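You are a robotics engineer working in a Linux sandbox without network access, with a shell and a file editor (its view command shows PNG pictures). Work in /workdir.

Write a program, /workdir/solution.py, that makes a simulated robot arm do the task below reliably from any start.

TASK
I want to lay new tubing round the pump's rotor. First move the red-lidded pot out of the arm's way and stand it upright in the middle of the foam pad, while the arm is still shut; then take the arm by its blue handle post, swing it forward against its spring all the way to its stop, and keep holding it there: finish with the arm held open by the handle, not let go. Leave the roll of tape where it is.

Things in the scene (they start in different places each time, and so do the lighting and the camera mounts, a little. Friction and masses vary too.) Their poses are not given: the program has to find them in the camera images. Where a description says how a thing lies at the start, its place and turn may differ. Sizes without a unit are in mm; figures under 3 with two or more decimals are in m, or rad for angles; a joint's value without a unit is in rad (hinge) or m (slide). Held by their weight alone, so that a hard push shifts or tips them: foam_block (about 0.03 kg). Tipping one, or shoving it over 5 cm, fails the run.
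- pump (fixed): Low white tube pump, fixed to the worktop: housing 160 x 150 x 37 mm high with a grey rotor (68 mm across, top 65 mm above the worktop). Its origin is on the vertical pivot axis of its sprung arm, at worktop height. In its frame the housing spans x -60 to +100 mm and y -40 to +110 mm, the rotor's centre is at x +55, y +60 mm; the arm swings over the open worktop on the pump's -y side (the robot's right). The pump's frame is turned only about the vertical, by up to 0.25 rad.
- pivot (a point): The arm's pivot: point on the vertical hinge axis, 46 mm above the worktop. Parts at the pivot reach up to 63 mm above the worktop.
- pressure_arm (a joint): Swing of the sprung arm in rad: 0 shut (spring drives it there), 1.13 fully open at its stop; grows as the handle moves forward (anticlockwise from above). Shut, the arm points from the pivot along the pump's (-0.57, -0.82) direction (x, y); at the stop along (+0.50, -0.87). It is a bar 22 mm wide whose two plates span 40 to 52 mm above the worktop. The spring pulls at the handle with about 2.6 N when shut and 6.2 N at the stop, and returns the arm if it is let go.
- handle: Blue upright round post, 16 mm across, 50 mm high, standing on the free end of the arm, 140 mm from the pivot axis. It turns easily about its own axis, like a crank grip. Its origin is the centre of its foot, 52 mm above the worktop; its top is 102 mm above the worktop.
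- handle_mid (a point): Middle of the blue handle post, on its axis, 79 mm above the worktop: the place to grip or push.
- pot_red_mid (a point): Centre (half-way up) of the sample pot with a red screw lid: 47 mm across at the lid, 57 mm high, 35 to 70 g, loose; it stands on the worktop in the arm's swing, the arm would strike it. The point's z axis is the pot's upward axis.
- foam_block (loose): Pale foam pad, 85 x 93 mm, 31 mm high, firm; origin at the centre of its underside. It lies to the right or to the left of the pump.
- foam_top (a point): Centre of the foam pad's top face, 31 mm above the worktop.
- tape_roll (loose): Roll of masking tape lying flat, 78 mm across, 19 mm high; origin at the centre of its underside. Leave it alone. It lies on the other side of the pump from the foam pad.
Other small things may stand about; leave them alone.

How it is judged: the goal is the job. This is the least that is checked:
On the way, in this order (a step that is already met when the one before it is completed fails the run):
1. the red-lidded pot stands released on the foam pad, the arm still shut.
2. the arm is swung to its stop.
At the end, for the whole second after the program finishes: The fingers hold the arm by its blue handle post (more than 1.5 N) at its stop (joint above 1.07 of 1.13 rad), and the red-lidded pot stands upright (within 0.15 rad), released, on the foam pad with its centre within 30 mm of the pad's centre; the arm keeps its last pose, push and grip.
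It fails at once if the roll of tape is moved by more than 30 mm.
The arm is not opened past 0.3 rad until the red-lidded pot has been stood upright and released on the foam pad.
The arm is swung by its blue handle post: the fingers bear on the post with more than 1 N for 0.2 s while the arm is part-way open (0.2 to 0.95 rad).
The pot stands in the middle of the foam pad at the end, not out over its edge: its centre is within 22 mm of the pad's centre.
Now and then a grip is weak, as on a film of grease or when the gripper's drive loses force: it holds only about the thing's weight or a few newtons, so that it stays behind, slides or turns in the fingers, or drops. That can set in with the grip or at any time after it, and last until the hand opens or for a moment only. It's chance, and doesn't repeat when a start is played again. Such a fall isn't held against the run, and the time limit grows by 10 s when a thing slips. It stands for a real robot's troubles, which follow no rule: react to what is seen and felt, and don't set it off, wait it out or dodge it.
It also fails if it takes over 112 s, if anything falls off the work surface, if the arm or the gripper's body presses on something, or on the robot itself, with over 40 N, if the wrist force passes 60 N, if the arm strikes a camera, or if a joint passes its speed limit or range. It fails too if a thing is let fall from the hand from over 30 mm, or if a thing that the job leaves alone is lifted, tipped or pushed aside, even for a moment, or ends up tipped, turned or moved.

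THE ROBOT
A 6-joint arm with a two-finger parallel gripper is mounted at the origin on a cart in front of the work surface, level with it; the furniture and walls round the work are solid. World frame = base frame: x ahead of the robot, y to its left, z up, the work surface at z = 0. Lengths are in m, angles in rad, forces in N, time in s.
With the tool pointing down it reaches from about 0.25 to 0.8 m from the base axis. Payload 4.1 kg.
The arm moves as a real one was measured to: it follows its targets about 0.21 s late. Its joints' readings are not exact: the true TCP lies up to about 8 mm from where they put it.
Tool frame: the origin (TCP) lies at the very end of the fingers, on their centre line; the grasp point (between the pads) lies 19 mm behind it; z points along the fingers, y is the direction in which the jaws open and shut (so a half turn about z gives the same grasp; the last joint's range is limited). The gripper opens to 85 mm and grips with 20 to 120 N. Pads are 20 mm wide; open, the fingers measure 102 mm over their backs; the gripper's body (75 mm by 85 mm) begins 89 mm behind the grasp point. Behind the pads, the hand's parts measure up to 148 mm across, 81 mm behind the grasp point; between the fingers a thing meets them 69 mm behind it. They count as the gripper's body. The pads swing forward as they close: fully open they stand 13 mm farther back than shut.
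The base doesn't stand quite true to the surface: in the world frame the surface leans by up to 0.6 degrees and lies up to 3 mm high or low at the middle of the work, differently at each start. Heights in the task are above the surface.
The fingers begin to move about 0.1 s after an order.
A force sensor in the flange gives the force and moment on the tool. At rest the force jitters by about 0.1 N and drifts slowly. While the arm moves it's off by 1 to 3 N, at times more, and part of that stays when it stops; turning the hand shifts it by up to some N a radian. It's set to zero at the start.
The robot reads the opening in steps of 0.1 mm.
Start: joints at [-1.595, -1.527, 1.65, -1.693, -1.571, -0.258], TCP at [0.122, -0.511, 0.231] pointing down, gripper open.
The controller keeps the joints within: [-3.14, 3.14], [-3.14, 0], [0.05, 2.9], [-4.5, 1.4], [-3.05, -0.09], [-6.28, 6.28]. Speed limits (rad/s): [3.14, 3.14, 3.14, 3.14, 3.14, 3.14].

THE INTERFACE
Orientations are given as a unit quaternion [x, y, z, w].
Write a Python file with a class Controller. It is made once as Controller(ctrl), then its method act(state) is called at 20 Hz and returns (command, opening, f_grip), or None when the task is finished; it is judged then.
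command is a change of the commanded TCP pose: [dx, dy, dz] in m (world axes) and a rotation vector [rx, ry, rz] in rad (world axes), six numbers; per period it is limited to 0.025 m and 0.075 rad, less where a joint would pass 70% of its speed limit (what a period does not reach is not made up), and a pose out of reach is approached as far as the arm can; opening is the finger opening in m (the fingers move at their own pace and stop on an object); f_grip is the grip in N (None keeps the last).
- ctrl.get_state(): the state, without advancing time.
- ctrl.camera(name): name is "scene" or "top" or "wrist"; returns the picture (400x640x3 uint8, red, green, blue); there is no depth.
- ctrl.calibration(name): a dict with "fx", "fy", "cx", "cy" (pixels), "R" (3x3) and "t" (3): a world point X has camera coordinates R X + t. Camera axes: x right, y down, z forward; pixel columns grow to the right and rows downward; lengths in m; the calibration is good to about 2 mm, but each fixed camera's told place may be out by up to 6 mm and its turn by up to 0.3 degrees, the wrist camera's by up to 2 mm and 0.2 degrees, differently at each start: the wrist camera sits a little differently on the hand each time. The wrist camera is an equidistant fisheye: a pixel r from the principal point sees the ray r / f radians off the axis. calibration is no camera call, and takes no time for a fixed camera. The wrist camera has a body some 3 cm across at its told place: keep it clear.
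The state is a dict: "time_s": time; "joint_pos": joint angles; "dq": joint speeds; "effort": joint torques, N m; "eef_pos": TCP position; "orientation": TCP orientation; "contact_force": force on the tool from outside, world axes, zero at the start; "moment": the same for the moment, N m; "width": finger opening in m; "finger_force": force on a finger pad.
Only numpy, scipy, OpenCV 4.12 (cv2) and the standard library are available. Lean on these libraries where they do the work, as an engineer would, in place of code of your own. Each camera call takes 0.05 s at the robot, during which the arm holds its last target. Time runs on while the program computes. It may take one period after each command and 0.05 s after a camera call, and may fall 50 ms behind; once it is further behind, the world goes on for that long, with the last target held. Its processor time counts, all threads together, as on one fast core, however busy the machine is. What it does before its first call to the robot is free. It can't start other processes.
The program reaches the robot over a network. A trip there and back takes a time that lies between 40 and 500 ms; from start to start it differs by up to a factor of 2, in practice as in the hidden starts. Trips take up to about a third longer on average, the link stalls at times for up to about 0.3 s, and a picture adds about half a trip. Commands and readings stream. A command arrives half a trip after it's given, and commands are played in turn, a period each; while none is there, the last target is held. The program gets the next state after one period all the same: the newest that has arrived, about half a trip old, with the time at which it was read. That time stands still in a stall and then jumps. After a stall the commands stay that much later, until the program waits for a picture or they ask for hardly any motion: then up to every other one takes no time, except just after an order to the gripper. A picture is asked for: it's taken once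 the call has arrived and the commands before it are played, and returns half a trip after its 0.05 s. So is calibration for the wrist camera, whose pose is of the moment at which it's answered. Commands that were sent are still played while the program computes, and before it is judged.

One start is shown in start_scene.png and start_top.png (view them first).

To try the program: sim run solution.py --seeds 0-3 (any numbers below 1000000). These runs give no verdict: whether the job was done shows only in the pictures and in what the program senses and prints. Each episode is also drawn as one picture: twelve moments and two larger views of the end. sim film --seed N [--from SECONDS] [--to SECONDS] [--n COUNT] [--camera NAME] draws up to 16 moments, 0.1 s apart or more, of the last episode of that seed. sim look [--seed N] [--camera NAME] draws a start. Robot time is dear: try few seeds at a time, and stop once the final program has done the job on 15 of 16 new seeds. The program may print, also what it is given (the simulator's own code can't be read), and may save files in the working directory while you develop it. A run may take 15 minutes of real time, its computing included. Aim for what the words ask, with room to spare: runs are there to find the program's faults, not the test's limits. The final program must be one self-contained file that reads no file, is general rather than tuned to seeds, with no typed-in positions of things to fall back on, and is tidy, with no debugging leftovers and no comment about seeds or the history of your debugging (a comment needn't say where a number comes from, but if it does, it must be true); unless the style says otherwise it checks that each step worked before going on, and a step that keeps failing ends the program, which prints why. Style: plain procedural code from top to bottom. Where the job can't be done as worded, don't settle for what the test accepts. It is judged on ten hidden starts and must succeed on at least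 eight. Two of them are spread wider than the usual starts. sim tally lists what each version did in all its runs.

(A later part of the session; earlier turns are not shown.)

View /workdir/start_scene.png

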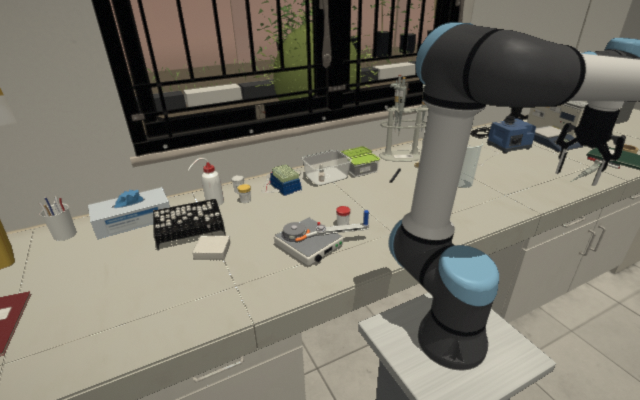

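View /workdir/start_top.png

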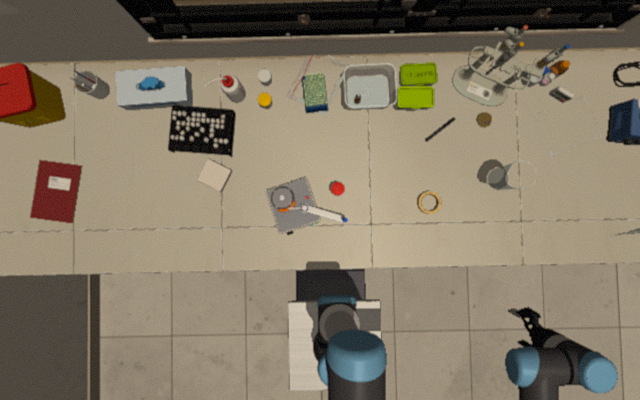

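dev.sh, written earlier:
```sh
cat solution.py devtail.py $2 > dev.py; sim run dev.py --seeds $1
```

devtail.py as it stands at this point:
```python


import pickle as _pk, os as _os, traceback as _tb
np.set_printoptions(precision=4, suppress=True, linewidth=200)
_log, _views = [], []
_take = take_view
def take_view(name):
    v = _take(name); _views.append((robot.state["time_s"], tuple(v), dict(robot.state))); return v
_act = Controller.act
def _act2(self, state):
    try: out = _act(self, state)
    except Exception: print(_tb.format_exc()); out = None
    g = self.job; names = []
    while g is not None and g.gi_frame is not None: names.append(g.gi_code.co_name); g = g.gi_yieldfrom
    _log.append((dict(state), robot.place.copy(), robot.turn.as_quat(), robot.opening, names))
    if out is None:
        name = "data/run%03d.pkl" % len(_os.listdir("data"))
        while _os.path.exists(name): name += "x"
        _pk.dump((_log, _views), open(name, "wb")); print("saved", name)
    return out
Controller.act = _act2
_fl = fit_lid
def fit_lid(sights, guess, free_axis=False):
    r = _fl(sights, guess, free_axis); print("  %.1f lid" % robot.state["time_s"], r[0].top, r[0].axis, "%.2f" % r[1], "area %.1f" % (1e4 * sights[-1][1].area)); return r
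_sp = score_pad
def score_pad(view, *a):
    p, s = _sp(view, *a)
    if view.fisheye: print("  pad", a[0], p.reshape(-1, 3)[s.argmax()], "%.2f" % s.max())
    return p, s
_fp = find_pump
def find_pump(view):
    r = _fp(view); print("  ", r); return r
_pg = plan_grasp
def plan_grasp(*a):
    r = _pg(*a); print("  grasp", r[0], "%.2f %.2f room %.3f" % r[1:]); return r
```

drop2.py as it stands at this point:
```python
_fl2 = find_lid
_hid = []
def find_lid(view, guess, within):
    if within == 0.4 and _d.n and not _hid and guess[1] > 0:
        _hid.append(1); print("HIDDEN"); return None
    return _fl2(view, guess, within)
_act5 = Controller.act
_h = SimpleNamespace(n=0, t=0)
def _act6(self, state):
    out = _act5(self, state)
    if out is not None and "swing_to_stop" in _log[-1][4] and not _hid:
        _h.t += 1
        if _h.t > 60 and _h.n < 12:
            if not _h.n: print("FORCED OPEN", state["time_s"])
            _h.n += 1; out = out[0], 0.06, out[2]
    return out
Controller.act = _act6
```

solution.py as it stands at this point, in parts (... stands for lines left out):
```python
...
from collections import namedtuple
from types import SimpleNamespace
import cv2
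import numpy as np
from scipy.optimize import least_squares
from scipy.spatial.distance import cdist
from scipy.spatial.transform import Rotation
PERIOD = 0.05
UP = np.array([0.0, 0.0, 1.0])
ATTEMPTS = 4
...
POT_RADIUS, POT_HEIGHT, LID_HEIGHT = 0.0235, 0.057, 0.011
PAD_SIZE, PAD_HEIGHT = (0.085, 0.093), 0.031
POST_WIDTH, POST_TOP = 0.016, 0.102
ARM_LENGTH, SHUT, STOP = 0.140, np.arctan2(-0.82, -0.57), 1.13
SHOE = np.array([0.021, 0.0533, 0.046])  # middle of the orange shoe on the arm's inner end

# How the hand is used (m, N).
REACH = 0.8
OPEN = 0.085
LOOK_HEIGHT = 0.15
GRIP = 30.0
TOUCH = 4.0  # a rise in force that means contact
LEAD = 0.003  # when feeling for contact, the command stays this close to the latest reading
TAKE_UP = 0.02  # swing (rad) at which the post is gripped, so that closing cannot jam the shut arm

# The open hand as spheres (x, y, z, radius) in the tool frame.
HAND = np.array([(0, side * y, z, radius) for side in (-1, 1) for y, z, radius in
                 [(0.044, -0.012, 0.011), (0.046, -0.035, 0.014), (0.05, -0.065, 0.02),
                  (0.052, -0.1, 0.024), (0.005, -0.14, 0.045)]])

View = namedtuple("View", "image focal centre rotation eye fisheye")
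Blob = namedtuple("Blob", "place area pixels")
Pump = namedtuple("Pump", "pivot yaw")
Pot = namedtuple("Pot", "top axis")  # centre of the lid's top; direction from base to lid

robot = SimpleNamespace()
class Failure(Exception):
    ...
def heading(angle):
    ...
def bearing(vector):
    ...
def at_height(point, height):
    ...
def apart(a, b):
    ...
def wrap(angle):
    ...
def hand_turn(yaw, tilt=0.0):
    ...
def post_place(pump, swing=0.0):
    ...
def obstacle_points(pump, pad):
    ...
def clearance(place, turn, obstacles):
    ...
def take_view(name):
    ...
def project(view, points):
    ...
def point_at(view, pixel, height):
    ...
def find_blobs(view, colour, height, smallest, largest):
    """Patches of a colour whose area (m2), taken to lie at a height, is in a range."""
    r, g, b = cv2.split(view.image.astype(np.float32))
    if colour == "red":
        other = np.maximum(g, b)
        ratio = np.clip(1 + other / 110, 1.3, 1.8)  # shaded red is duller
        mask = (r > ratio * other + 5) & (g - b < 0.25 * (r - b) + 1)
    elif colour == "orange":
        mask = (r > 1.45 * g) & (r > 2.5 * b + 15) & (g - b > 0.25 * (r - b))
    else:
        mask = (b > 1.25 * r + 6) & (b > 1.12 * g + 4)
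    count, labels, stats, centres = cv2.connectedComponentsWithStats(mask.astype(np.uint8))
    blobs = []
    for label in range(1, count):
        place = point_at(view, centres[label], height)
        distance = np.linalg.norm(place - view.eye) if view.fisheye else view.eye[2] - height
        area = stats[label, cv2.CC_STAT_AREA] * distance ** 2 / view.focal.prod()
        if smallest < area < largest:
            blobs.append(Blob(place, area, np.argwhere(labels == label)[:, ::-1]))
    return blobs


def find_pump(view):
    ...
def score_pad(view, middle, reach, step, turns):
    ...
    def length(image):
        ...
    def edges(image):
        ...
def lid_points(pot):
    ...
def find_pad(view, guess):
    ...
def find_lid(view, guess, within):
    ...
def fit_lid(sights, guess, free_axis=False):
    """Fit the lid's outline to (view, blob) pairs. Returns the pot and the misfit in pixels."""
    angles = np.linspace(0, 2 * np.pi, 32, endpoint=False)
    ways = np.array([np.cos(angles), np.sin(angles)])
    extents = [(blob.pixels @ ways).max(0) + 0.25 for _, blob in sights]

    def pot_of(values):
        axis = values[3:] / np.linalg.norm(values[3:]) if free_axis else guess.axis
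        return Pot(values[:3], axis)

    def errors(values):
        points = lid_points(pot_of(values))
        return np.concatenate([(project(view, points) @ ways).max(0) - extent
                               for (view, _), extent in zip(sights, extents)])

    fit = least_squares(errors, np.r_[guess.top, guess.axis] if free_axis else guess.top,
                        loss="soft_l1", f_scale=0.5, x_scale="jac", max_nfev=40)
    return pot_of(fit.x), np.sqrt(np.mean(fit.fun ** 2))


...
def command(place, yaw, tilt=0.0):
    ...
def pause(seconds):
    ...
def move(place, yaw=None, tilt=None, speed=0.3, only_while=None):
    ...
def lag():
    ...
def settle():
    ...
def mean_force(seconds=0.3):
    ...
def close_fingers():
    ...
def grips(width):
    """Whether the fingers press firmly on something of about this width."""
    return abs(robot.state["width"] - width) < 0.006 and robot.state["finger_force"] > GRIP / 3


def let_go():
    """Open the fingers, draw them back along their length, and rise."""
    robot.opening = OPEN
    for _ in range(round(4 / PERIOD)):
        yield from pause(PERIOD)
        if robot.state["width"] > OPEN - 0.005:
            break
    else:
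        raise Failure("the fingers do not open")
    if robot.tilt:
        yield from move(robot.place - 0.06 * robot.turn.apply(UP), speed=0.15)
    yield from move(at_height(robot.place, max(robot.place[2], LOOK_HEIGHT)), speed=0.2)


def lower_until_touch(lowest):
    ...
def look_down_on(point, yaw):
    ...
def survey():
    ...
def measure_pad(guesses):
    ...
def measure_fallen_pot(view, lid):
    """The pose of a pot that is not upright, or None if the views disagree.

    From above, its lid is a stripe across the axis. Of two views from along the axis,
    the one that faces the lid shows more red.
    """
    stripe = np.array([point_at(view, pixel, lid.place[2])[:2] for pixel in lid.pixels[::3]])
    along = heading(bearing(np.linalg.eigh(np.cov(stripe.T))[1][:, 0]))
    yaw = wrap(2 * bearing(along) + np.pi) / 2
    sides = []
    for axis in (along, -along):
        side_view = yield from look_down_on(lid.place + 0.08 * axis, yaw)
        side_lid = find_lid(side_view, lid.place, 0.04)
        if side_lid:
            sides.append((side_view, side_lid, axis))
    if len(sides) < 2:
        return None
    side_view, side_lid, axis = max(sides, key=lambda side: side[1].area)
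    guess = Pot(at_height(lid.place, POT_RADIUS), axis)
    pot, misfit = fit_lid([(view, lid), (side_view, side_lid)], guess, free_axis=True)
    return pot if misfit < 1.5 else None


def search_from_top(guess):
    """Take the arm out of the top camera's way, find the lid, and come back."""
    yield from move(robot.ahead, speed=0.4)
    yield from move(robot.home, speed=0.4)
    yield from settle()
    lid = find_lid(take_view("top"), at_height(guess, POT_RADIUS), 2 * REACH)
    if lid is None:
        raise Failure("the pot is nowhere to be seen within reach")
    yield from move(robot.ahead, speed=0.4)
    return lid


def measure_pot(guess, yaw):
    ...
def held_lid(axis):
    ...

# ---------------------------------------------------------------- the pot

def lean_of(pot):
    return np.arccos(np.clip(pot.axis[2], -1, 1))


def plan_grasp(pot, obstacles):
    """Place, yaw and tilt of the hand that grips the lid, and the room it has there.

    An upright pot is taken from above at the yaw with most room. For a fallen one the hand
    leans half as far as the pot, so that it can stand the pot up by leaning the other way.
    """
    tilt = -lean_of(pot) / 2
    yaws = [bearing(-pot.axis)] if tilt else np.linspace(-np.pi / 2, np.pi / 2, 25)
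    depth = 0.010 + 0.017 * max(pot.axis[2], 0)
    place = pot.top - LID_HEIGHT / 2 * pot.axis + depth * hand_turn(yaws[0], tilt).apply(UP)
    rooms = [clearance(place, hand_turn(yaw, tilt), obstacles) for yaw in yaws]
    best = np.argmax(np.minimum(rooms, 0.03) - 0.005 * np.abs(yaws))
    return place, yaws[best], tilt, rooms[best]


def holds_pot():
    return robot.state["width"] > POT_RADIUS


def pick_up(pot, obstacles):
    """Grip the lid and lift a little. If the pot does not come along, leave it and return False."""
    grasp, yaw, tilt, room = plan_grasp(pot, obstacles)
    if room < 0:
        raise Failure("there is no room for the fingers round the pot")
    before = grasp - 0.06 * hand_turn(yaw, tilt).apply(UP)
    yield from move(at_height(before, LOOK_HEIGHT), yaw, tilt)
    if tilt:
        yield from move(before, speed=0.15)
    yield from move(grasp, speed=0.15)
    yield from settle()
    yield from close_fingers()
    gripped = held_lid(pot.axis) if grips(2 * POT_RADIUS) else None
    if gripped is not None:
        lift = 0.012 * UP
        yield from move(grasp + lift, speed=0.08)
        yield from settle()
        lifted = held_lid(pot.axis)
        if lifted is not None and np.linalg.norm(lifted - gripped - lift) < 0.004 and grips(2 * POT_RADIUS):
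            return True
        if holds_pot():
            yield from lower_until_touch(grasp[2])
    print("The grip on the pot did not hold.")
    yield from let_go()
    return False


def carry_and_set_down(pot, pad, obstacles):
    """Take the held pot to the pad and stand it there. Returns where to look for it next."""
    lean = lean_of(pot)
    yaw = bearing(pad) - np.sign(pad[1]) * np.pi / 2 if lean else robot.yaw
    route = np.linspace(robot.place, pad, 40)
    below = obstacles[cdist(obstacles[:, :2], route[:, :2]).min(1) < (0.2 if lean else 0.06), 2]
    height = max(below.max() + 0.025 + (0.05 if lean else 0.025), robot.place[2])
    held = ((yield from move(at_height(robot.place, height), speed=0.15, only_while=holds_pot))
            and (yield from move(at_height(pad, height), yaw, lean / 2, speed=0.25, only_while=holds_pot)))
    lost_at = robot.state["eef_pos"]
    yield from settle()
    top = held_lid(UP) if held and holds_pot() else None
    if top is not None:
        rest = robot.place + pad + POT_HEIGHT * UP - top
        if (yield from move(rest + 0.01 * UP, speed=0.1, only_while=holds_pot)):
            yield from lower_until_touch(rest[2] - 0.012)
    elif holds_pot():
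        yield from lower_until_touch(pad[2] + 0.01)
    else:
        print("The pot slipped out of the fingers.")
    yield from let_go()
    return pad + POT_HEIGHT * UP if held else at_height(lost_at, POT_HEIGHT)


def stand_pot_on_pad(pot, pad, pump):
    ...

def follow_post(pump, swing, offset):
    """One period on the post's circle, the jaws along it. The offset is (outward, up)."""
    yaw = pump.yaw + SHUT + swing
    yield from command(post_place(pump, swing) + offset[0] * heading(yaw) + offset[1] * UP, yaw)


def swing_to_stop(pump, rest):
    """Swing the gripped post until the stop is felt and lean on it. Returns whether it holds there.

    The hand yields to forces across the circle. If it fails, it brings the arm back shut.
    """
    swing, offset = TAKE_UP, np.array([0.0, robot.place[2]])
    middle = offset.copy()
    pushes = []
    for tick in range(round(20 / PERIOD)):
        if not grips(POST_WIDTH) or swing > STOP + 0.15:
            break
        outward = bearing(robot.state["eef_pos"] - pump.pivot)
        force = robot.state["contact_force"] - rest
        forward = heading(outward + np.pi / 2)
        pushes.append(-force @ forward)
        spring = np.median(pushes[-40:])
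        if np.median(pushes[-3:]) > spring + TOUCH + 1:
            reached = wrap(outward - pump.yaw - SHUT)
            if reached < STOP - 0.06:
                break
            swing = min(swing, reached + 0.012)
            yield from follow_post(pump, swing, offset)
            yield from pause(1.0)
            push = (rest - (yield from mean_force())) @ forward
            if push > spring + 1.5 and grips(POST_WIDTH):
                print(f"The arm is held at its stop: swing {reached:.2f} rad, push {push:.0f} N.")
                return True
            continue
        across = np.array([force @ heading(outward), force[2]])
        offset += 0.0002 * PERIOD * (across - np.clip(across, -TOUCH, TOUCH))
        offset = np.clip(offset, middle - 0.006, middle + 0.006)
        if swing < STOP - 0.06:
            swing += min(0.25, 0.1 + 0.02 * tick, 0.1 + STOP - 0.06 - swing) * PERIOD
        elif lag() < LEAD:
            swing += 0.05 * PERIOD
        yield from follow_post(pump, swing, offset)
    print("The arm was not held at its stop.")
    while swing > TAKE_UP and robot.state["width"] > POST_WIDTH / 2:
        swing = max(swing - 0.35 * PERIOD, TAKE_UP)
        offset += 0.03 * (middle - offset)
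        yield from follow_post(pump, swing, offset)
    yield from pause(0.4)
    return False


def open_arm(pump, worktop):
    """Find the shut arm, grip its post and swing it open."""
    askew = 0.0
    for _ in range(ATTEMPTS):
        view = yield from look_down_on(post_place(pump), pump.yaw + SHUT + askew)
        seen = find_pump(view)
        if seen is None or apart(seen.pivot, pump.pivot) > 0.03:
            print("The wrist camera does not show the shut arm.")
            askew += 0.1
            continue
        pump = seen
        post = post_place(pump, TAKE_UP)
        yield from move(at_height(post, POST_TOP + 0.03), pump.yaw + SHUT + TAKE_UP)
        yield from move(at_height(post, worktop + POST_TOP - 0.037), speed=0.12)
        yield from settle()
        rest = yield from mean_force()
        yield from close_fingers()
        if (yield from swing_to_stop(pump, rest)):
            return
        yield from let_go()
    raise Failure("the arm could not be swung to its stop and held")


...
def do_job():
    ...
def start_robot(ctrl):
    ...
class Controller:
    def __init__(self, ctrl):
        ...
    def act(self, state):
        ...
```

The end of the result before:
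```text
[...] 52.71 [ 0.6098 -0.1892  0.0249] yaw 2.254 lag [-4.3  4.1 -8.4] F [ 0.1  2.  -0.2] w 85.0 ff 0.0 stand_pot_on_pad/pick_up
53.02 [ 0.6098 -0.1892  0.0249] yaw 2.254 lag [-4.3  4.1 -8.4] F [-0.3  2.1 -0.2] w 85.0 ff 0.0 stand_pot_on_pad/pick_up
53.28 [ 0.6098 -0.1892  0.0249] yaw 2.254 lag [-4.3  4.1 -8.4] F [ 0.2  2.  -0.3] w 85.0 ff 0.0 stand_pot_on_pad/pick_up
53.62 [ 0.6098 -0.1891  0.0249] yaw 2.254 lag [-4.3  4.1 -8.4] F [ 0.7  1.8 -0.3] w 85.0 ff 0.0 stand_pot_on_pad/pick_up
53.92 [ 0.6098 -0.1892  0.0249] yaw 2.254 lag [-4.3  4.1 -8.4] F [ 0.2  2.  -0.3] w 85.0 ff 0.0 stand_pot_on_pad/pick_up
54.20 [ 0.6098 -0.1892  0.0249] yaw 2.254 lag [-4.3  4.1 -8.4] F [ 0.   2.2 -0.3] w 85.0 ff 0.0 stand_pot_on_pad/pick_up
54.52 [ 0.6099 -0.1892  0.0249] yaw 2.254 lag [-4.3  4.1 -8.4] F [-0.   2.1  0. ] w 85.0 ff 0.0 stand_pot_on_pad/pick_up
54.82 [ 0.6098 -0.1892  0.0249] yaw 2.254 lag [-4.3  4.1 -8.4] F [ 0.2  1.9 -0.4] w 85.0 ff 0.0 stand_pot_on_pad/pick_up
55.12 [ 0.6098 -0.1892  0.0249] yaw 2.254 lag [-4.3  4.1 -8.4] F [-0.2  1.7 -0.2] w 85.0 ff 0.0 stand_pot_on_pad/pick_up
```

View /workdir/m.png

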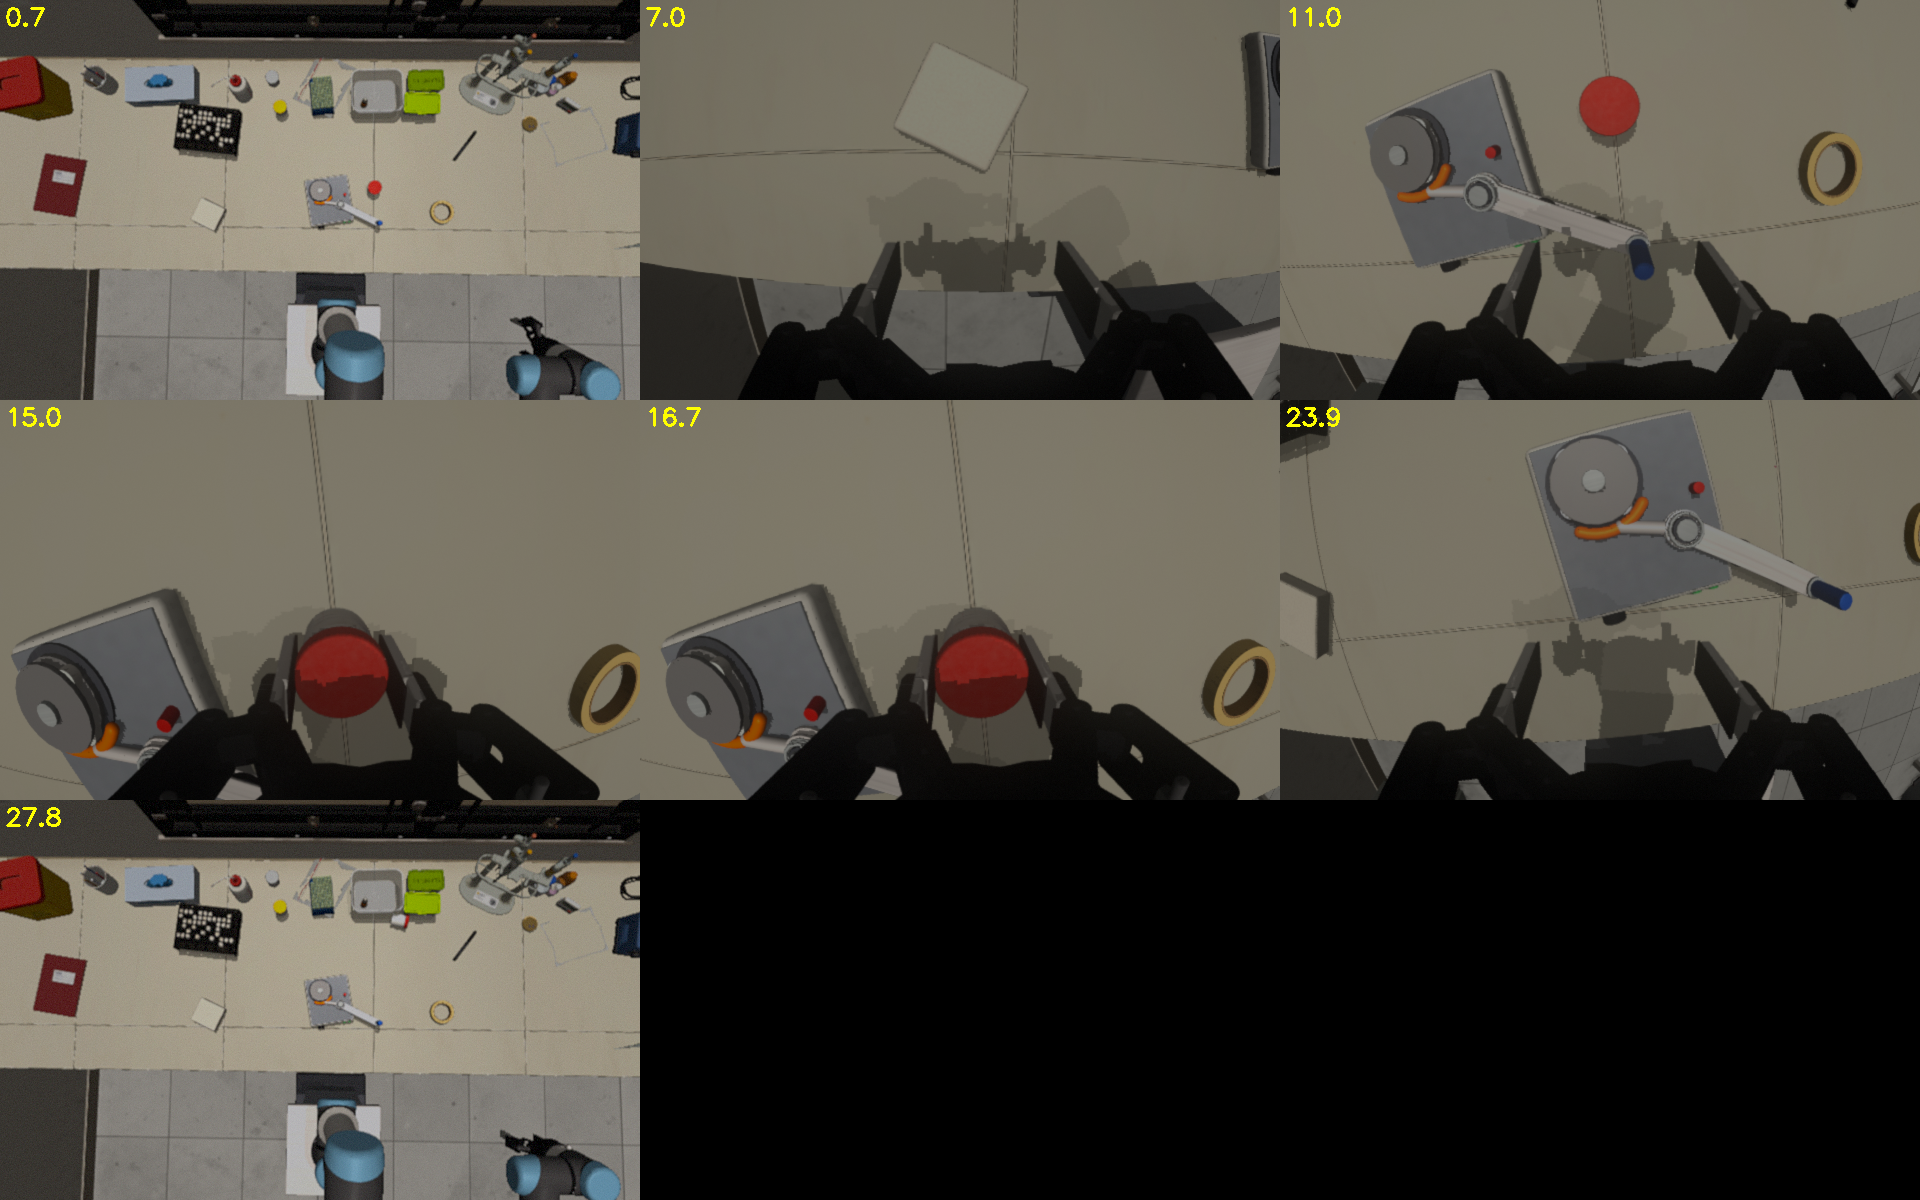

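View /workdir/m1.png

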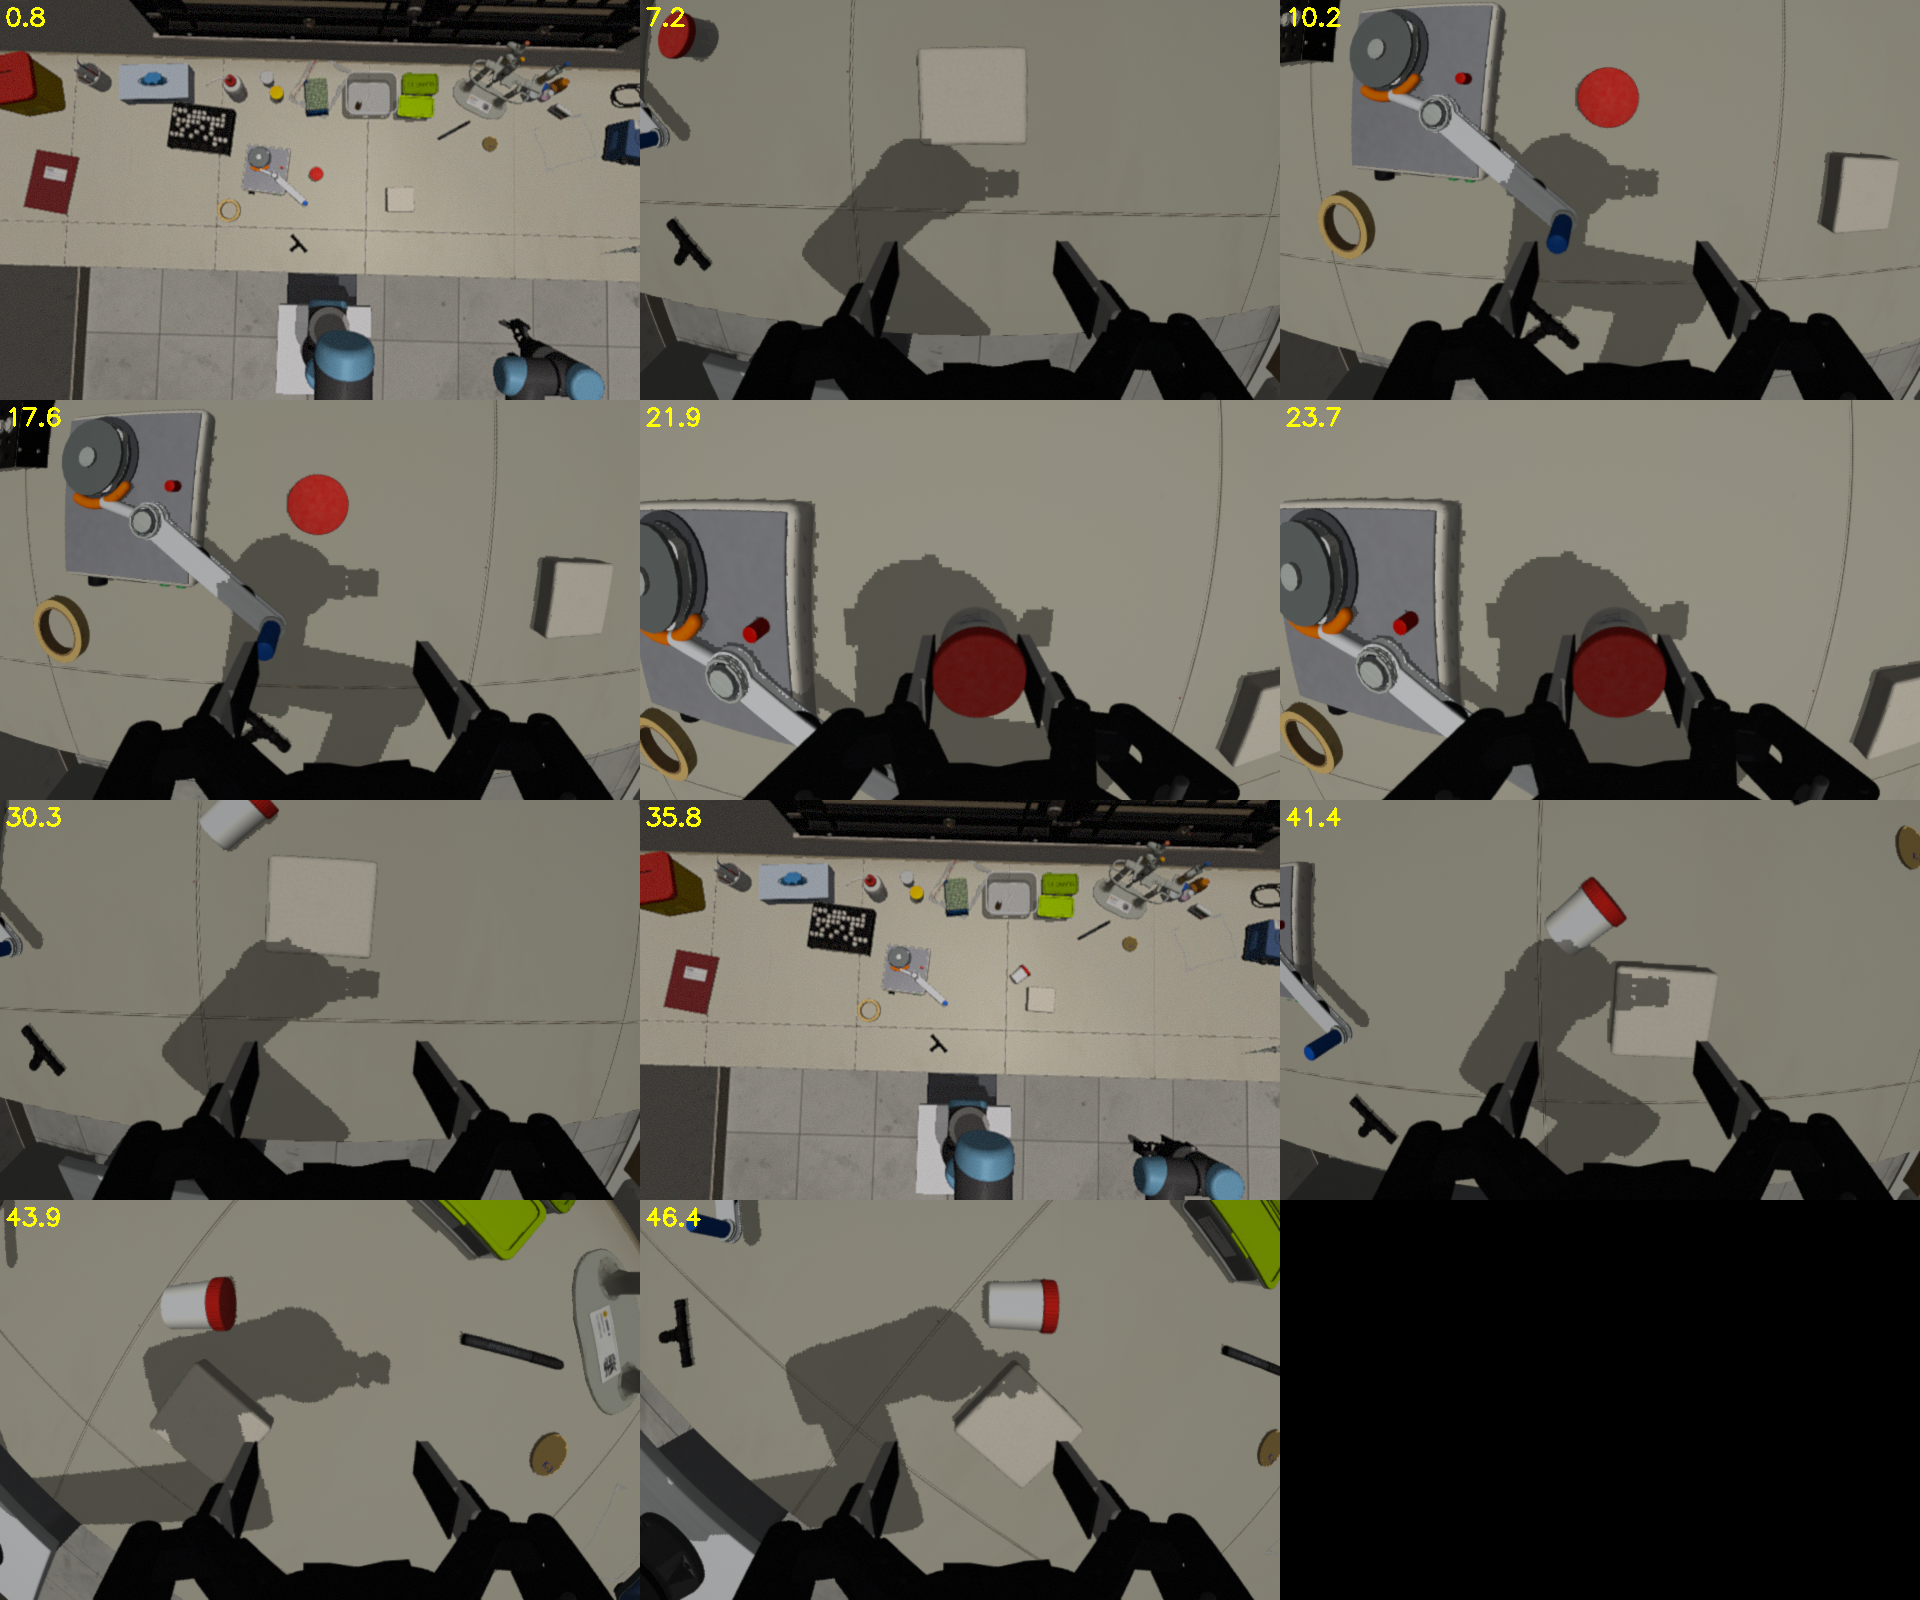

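```bash
cd /workdir; python3 - <<'E'
s=open('solution.py').read()
def rep(a,b):
    global s
    assert s.count(a)==1,a
    s=s.replace(a,b)
rep("mask = (r > ratio * other + 5) & (g - b","mask = (r > np.maximum(ratio * other + 5, 32)) & (g - b")
rep("(blob.pixels @ ways).max(0) + 0.25 for","(blob.pixels @ ways).max(0) for")
rep("> GRIP / 3","> 0.6 * GRIP")
rep('''# The open hand as spheres (x, y, z, radius) in the tool frame.
HAND = np.array([(0, side * y, z, radius) for side in (-1, 1) for y, z, radius in
                 [(0.044, -0.012, 0.011), (0.046, -0.035, 0.014), (0.05, -0.065, 0.02),
                  (0.052, -0.1, 0.024), (0.005, -0.14, 0.045)]])
''','''# The open hand as spheres (x, y, z, radius) in the tool frame: two fingers, body and camera.
FINGER = [(0.044, -0.012, 0.011), (0.046, -0.035, 0.014), (0.05, -0.065, 0.02), (0.052, -0.1, 0.024)]
HAND = np.array([(0, side * y, z, radius) for side in (-1, 1) for y, z, radius in FINGER]
                + [(0, 0, -0.14, 0.05), (0.082, -0.011, -0.19, 0.022)])
''')
rep("REACH = 0.8\n","""REACH = 0.8
SHOULDER, HAND_LENGTH, WRIST_REACH = 0.163 * UP, 0.31, 0.85  # the wrist is HAND_LENGTH behind the TCP
MOST_TILT = 1.05
""")
rep('''    if robot.tilt:
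        yield from move(robot.place - 0.06 * robot.turn.apply(UP), speed=0.15)
    yield from move(at_height(robot.place, max(robot.place[2], LOOK_HEIGHT)), speed=0.2)
''','''    yield from move(at_height(robot.place, max(robot.place[2], LOOK_HEIGHT)), tilt=0.0, speed=0.2)
''')
rep('"""Open the fingers, draw them back along their length, and rise."""','"""Open the fingers and rise clear."""')
a=s.index('    sides = []\n'); b=s.index('def search_from_top')
s=s[:a]+'''    sights = []
    for shift in (0.08, 0.0, -0.08):
        view = yield from look_down_on(lid.place + shift * along, yaw)
        sights.append((view, find_lid(view, lid.place, 0.04)))
        if sights[-1][1] is None:
            return None
    if sights[0][1].area > sights[2][1].area:
        sights, axis = sights[:2], along
    else:
        sights, axis = sights[1:], -along
    pot, misfit = fit_lid(sights, Pot(at_height(lid.place, POT_RADIUS), axis), free_axis=True)
    return pot if misfit < 1.5 else None


'''+s[b:]
a=s.index('def plan_grasp'); b=s.index('def holds_pot')
s=s[:a]+'''def roomiest(poses, obstacles):
    """Of the hand poses (place, yaw, tilt) in reach, the first that has ample room, else the best."""
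    poses = [(place, yaw, tilt) for place, yaw, tilt in poses
             if np.linalg.norm(place - HAND_LENGTH * hand_turn(yaw, tilt).apply(UP) - SHOULDER) < WRIST_REACH]
    rooms = [min(clearance(place, hand_turn(yaw, tilt), obstacles), 0.02 if tilt else 0.03)
             for place, yaw, tilt in poses]
    if max(rooms, default=-1) < 0:
        raise Failure("the hand cannot reach the pot, or has no room round it")
    return poses[np.argmax(rooms)]


def plan_grasp(pot, obstacles):
    """Place, yaw and tilt of the hand that grips the lid.

    An upright pot is taken from above. For a fallen one the hand leans part of the way
    towards the lid, so that it can stand the pot up by leaning the other way.
    """
    lean = lean_of(pot)
    if lean:
        turns = [(bearing(-pot.axis), -tilt) for tilt in np.linspace(lean / 2, max(lean - MOST_TILT, 0), 6)]
    else:
        turns = [(yaw, 0.0) for yaw in sorted(np.linspace(-np.pi / 2, np.pi / 2, 25), key=abs)]
    middle = pot.top - LID_HEIGHT / 2 * pot.axis
    depth = 0.011 + 0.016 * max(pot.axis[2], 0)  # of the fingertips beyond the lid's middle
    return roomiest([(middle + depth * hand_turn(*turn).apply(UP), *turn) for turn in turns], obstacles)


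def plan_set_down(pot, pad, obstacles):
    """Yaw and tilt of the hand that stand the held pot on the pad.

    A leaning hand leans round the robot's base, towards the middle of the bench.
    """
    if not lean_of(pot):
        return robot.yaw, 0.0
    place, tilt = pad + (POT_HEIGHT - LID_HEIGHT) * UP, robot.tilt + lean_of(pot)
    yaws = bearing(pad) - np.sign(pad[1]) * (np.pi / 2 + np.array([0.0, 0.25, 0.5, -0.25]))
    return roomiest([(place, yaw, tilt) for yaw in yaws], obstacles)[1:]


'''+s[b:]
rep('''    grasp, yaw, tilt, room = plan_grasp(pot, obstacles)
    if room < 0:
        raise Failure("there is no room for the fingers round the pot")
    before = grasp - 0.06 * hand_turn(yaw, tilt).apply(UP)
    yield from move(at_height(before, LOOK_HEIGHT), yaw, tilt)
    if tilt:
        yield from move(before, speed=0.15)
    yield from move(grasp, speed=0.15)
''','''    grasp, yaw, tilt = plan_grasp(pot, obstacles)
    yield from move(at_height(grasp, LOOK_HEIGHT), yaw)
    yield from move(grasp, yaw, tilt, speed=0.15)
''')
rep('''    lean = lean_of(pot)
    yaw = bearing(pad) - np.sign(pad[1]) * np.pi / 2 if lean else robot.yaw
    route = np.linspace(robot.place, pad, 40)
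    below = obstacles[cdist(obstacles[:, :2], route[:, :2]).min(1) < (0.2 if lean else 0.06), 2]
    height = max(below.max() + 0.025 + (0.05 if lean else 0.025), robot.place[2])
    held = ((yield from move(at_height(robot.place, height), speed=0.15, only_while=holds_pot))
            and (yield from move(at_height(pad, height), yaw, lean / 2, speed=0.25, only_while=holds_pot)))
''','''    yaw, tilt = plan_set_down(pot, pad, obstacles)
    half_width, hanging = (0.2, 0.05) if lean_of(pot) else (0.06, 0.025)  # of the hand with the pot
    route = np.linspace(robot.place, pad, 40)
    below = obstacles[cdist(obstacles[:, :2], route[:, :2]).min(1) < half_width, 2]
    height = max(below.max() + 0.025 + hanging, robot.place[2])
    held = ((yield from move(at_height(robot.place, height), tilt=0.0, speed=0.15, only_while=holds_pot))
            and (yield from move(at_height(pad, height), yaw, tilt, speed=0.25, only_while=holds_pot)))
''')
open('solution.py','w').write(s)
d=open('devtail.py').read()
d=d.replace('print("  grasp", r[0], "%.2f %.2f room %.3f" % r[1:])','print("  grasp", r[0], "%.2f %.2f" % r[1:], "room %.3f" % clearance(r[0], hand_turn(*r[1:]), a[1]))')
open('devtail.py','w').write(d)
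E
cat > drop3.py <<'E'
_act5 = Controller.act
_h = SimpleNamespace(n=0, t=0)
def _act6(self, state):
    out = _act5(self, state)
    if out is not None and "swing_to_stop" in _log[-1][4]:
        _h.t += 1
        if _h.t > 70 and _h.n < 40:
            if not _h.n: print("FORCED OPEN", state["time_s"])
            _h.n += 1; out = out[0], 0.06, out[2]
    return out
Controller.act = _act6
E
sh dev.sh 12,17,42 "drop.py"; sh dev.sh 14 drop3.py
```

```text
seed 12: ran (72.75 s, 0.3 s of it while the program computed)
  peaks (forces smoothed over 0.04 s; joint_speed as a share of its limit): {'wrist_N': 24.29, 'joint_speed': 0.43}
  printed:
       Pump(pivot=array([0.5882, 0.1867, 0.    ]), yaw=np.float64(-0.10247328084964336))
      pad [ 0.5162 -0.2393  0.031 ] [ 0.5252 -0.2528  0.031 ] 0.82
      grasp [0.5982 0.0464 0.0245] 0.00 0.00 room 0.043
      10.2 lid [0.6039 0.0365 0.0607] [0. 0. 1.] 0.23 area 18.1
      grasp [0.6039 0.0365 0.0282] 0.00 0.00 room 0.044
      14.5 lid [0.6035 0.036  0.0631] [0. 0. 1.] 0.42 area 18.9
      16.3 lid [0.6032 0.036  0.0747] [0. 0. 1.] 0.37 area 18.8
    FORCED DROP 17.2833 [ 0.5805 -0.0494  0.0847]
    The pot slipped out of the fingers.
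      24.9 lid [ 0.6147 -0.1194 -0.0237] [0. 0. 1.] 6.26 area 6.1
      31.0 lid [ 0.6162 -0.1239  0.031 ] [ 0.3512 -0.9321  0.0882] 0.76 area 6.0
      grasp [ 0.6114 -0.111   0.0214] 1.93 -0.74 room 0.041
      37.2 lid [ 0.6154 -0.12    0.0323] [ 0.3512 -0.9321  0.0882] 0.70 area 11.1
      39.0 lid [ 0.6153 -0.1203  0.0445] [ 0.3512 -0.9321  0.0882] 0.84 area 11.2
      43.0 lid [ 0.5303 -0.243   0.1211] [0. 0. 1.] 0.72 area 8.3
      50.5 lid [ 0.522  -0.2529  0.0904] [0. 0. 1.] 0.22 area 17.4
      pad [ 0.5252 -0.2528  0.0347] [ 0.5267 -0.2498  0.0347] 0.73
    The pot stands 6 mm from the pad's centre.
       Pump(pivot=array([0.5904, 0.1776, 0.    ]), yaw=np.float64(-0.12389013598513943))
    The arm is held at its stop: swing 1.17 rad, push 18 N.
    saved data/run018.pkl
seed 17: ran (52.1 s, 0.37 s of it while the program computed)
  peaks (forces smoothed over 0.04 s; joint_speed as a share of its limit): {'wrist_N': 21.84, 'joint_speed': 0.4}
  printed:
       Pump(pivot=array([ 0.5668, -0.0686,  0.    ]), yaw=np.float64(-0.2999769997843882))
      pad [ 0.6058 -0.3566  0.031 ] [ 0.6118 -0.3716  0.031 ] 0.81
      grasp [ 0.5438 -0.2027  0.0245] 0.00 0.00 room 0.031
      7.1 lid [ 0.5537 -0.214   0.0586] [0. 0. 1.] 0.27 area 17.9
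      grasp [ 0.5537 -0.214   0.0261] 0.00 0.00 room 0.031
      10.9 lid [ 0.554  -0.2145  0.0611] [0. 0. 1.] 0.36 area 18.9
      12.3 lid [ 0.5537 -0.2144  0.0726] [0. 0. 1.] 0.36 area 18.8
    FORCED DROP 13.2167 [ 0.5807 -0.2872  0.0826]
    The pot slipped out of the fingers.
      19.3 lid [ 0.5806 -0.2813  0.0581] [0. 0. 1.] 0.22 area 13.9
      grasp [ 0.5806 -0.2813  0.0256] -0.92 0.00 room 0.031
      23.7 lid [ 0.5797 -0.2807  0.0602] [0. 0. 1.] 0.38 area 18.8
      25.0 lid [ 0.5796 -0.2806  0.0721] [0. 0. 1.] 0.41 area 18.7
      27.2 lid [ 0.6107 -0.3709  0.117 ] [0. 0. 1.] 0.41 area 18.7
      33.5 lid [ 0.6113 -0.3739  0.0884] [0. 0. 1.] 0.19 area 17.5
      pad [ 0.6118 -0.3716  0.0326] [ 0.6103 -0.3731  0.0326] 0.83
    The pot stands 1 mm from the pad's centre.
       Pump(pivot=array([ 0.5723, -0.0791,  0.    ]), yaw=np.float64(-0.3304010116030427))
    The arm is held at its stop: swing 1.18 rad, push 17 N.
    saved data/run016.pkl
seed 42: ran (60.77 s, 0.31 s of it while the program computed)
  peaks (forces smoothed over 0.04 s; joint_speed as a share of its limit): {'wrist_N': 32.15, 'joint_speed': 0.29}
  printed:
       Pump(pivot=array([0.5   , 0.0697, 0.    ]), yaw=np.float64(0.3852622451889811))
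      pad [0.509  0.2827 0.031 ] [0.509  0.2872 0.031 ] 0.79
      grasp [ 0.5585 -0.0371  0.0245] -0.13 0.00 room 0.032
      9.5 lid [ 0.5613 -0.0392  0.0594] [0. 0. 1.] 0.18 area 18.0
      grasp [ 0.5613 -0.0392  0.0269] -0.13 0.00 room 0.032
      13.7 lid [ 0.5608 -0.039   0.0626] [0. 0. 1.] 0.53 area 19.1
      15.4 lid [ 0.5606 -0.0389  0.0742] [0. 0. 1.] 0.56 area 19.0
    FORCED DROP 17.0667 [0.5391 0.0996 0.115 ]
    The pot slipped out of the fingers.
      24.8 lid [0.5481 0.0918 0.098 ] [0. 0. 1.] 0.22 area 24.0
      grasp [0.5481 0.0918 0.0655] 0.26 0.00 room 0.015
      28.8 lid [0.5479 0.0919 0.0996] [0. 0. 1.] 0.53 area 18.7
      30.5 lid [0.5477 0.0919 0.111 ] [0. 0. 1.] 0.57 area 18.6
      33.5 lid [0.5085 0.2873 0.1481] [0. 0. 1.] 0.58 area 18.5
      40.6 lid [0.5112 0.286  0.0911] [0. 0. 1.] 0.26 area 17.7
      pad [0.509  0.2872 0.0334] [0.509  0.2872 0.0334] 0.84
    The pot stands 2 mm from the pad's centre.
       Pump(pivot=array([0.5027, 0.0673, 0.    ]), yaw=np.float64(0.3605403044102724))
    The arm is held at its stop: swing 1.17 rad, push 15 N.
    saved data/run017.pkl
seed 12 drawn, picture: /workdir/pics/film_19_12.png
seed 17 drawn, picture: /workdir/pics/film_19_17.png
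seed 42 drawn, picture: /workdir/pics/film_19_42.png
3 run
seed 14: ran (63.08 s, 0.36 s of it while the program computed)
  peaks (forces smoothed over 0.04 s; joint_speed as a share of its limit): {'wrist_N': 27.25, 'joint_speed': 0.45}
  printed:
       Pump(pivot=array([ 0.4732, -0.0535,  0.    ]), yaw=np.float64(0.321304069070413))
      pad [ 0.4642 -0.4435  0.031 ] [ 0.4597 -0.4555  0.031 ] 0.61
      grasp [ 0.5489 -0.1678  0.0245] 0.00 0.00 room 0.040
      8.1 lid [ 0.5514 -0.1821  0.0589] [0. 0. 1.] 0.18 area 17.9
      grasp [ 0.5514 -0.1821  0.0264] 0.00 0.00 room 0.040
    The grip on the pot did not hold.
      15.1 lid [ 0.5516 -0.1847  0.0584] [0. 0. 1.] 0.29 area 17.6
      grasp [ 0.5516 -0.1847  0.0259] 0.00 0.00 room 0.042
      19.0 lid [ 0.5554 -0.1865  0.0724] [0. 0. 1.] 5.66 area 19.7
      20.5 lid [ 0.5544 -0.1861  0.082 ] [0. 0. 1.] 5.86 area 19.6
      23.9 lid [ 0.4596 -0.4565  0.1184] [0. 0. 1.] 0.73 area 18.9
      30.2 lid [ 0.4603 -0.4572  0.09  ] [0. 0. 1.] 0.24 area 17.6
      pad [ 0.4597 -0.4555  0.0329] [ 0.4597 -0.4555  0.0329] 0.69
    The pot stands 2 mm from the pad's centre.
       Pump(pivot=array([ 0.4764, -0.0659,  0.    ]), yaw=np.float64(0.2874566577933608))
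    FORCED OPEN 41.0083
    The arm was not held at its stop.
       Pump(pivot=array([ 0.4765, -0.066 ,  0.    ]), yaw=np.float64(0.2884388300212426))
    The arm is held at its stop: swing 1.16 rad, push 14 N.
    saved data/run019.pkl
seed 14 drawn, picture: /workdir/pics/film_20_14.png
1 run
```

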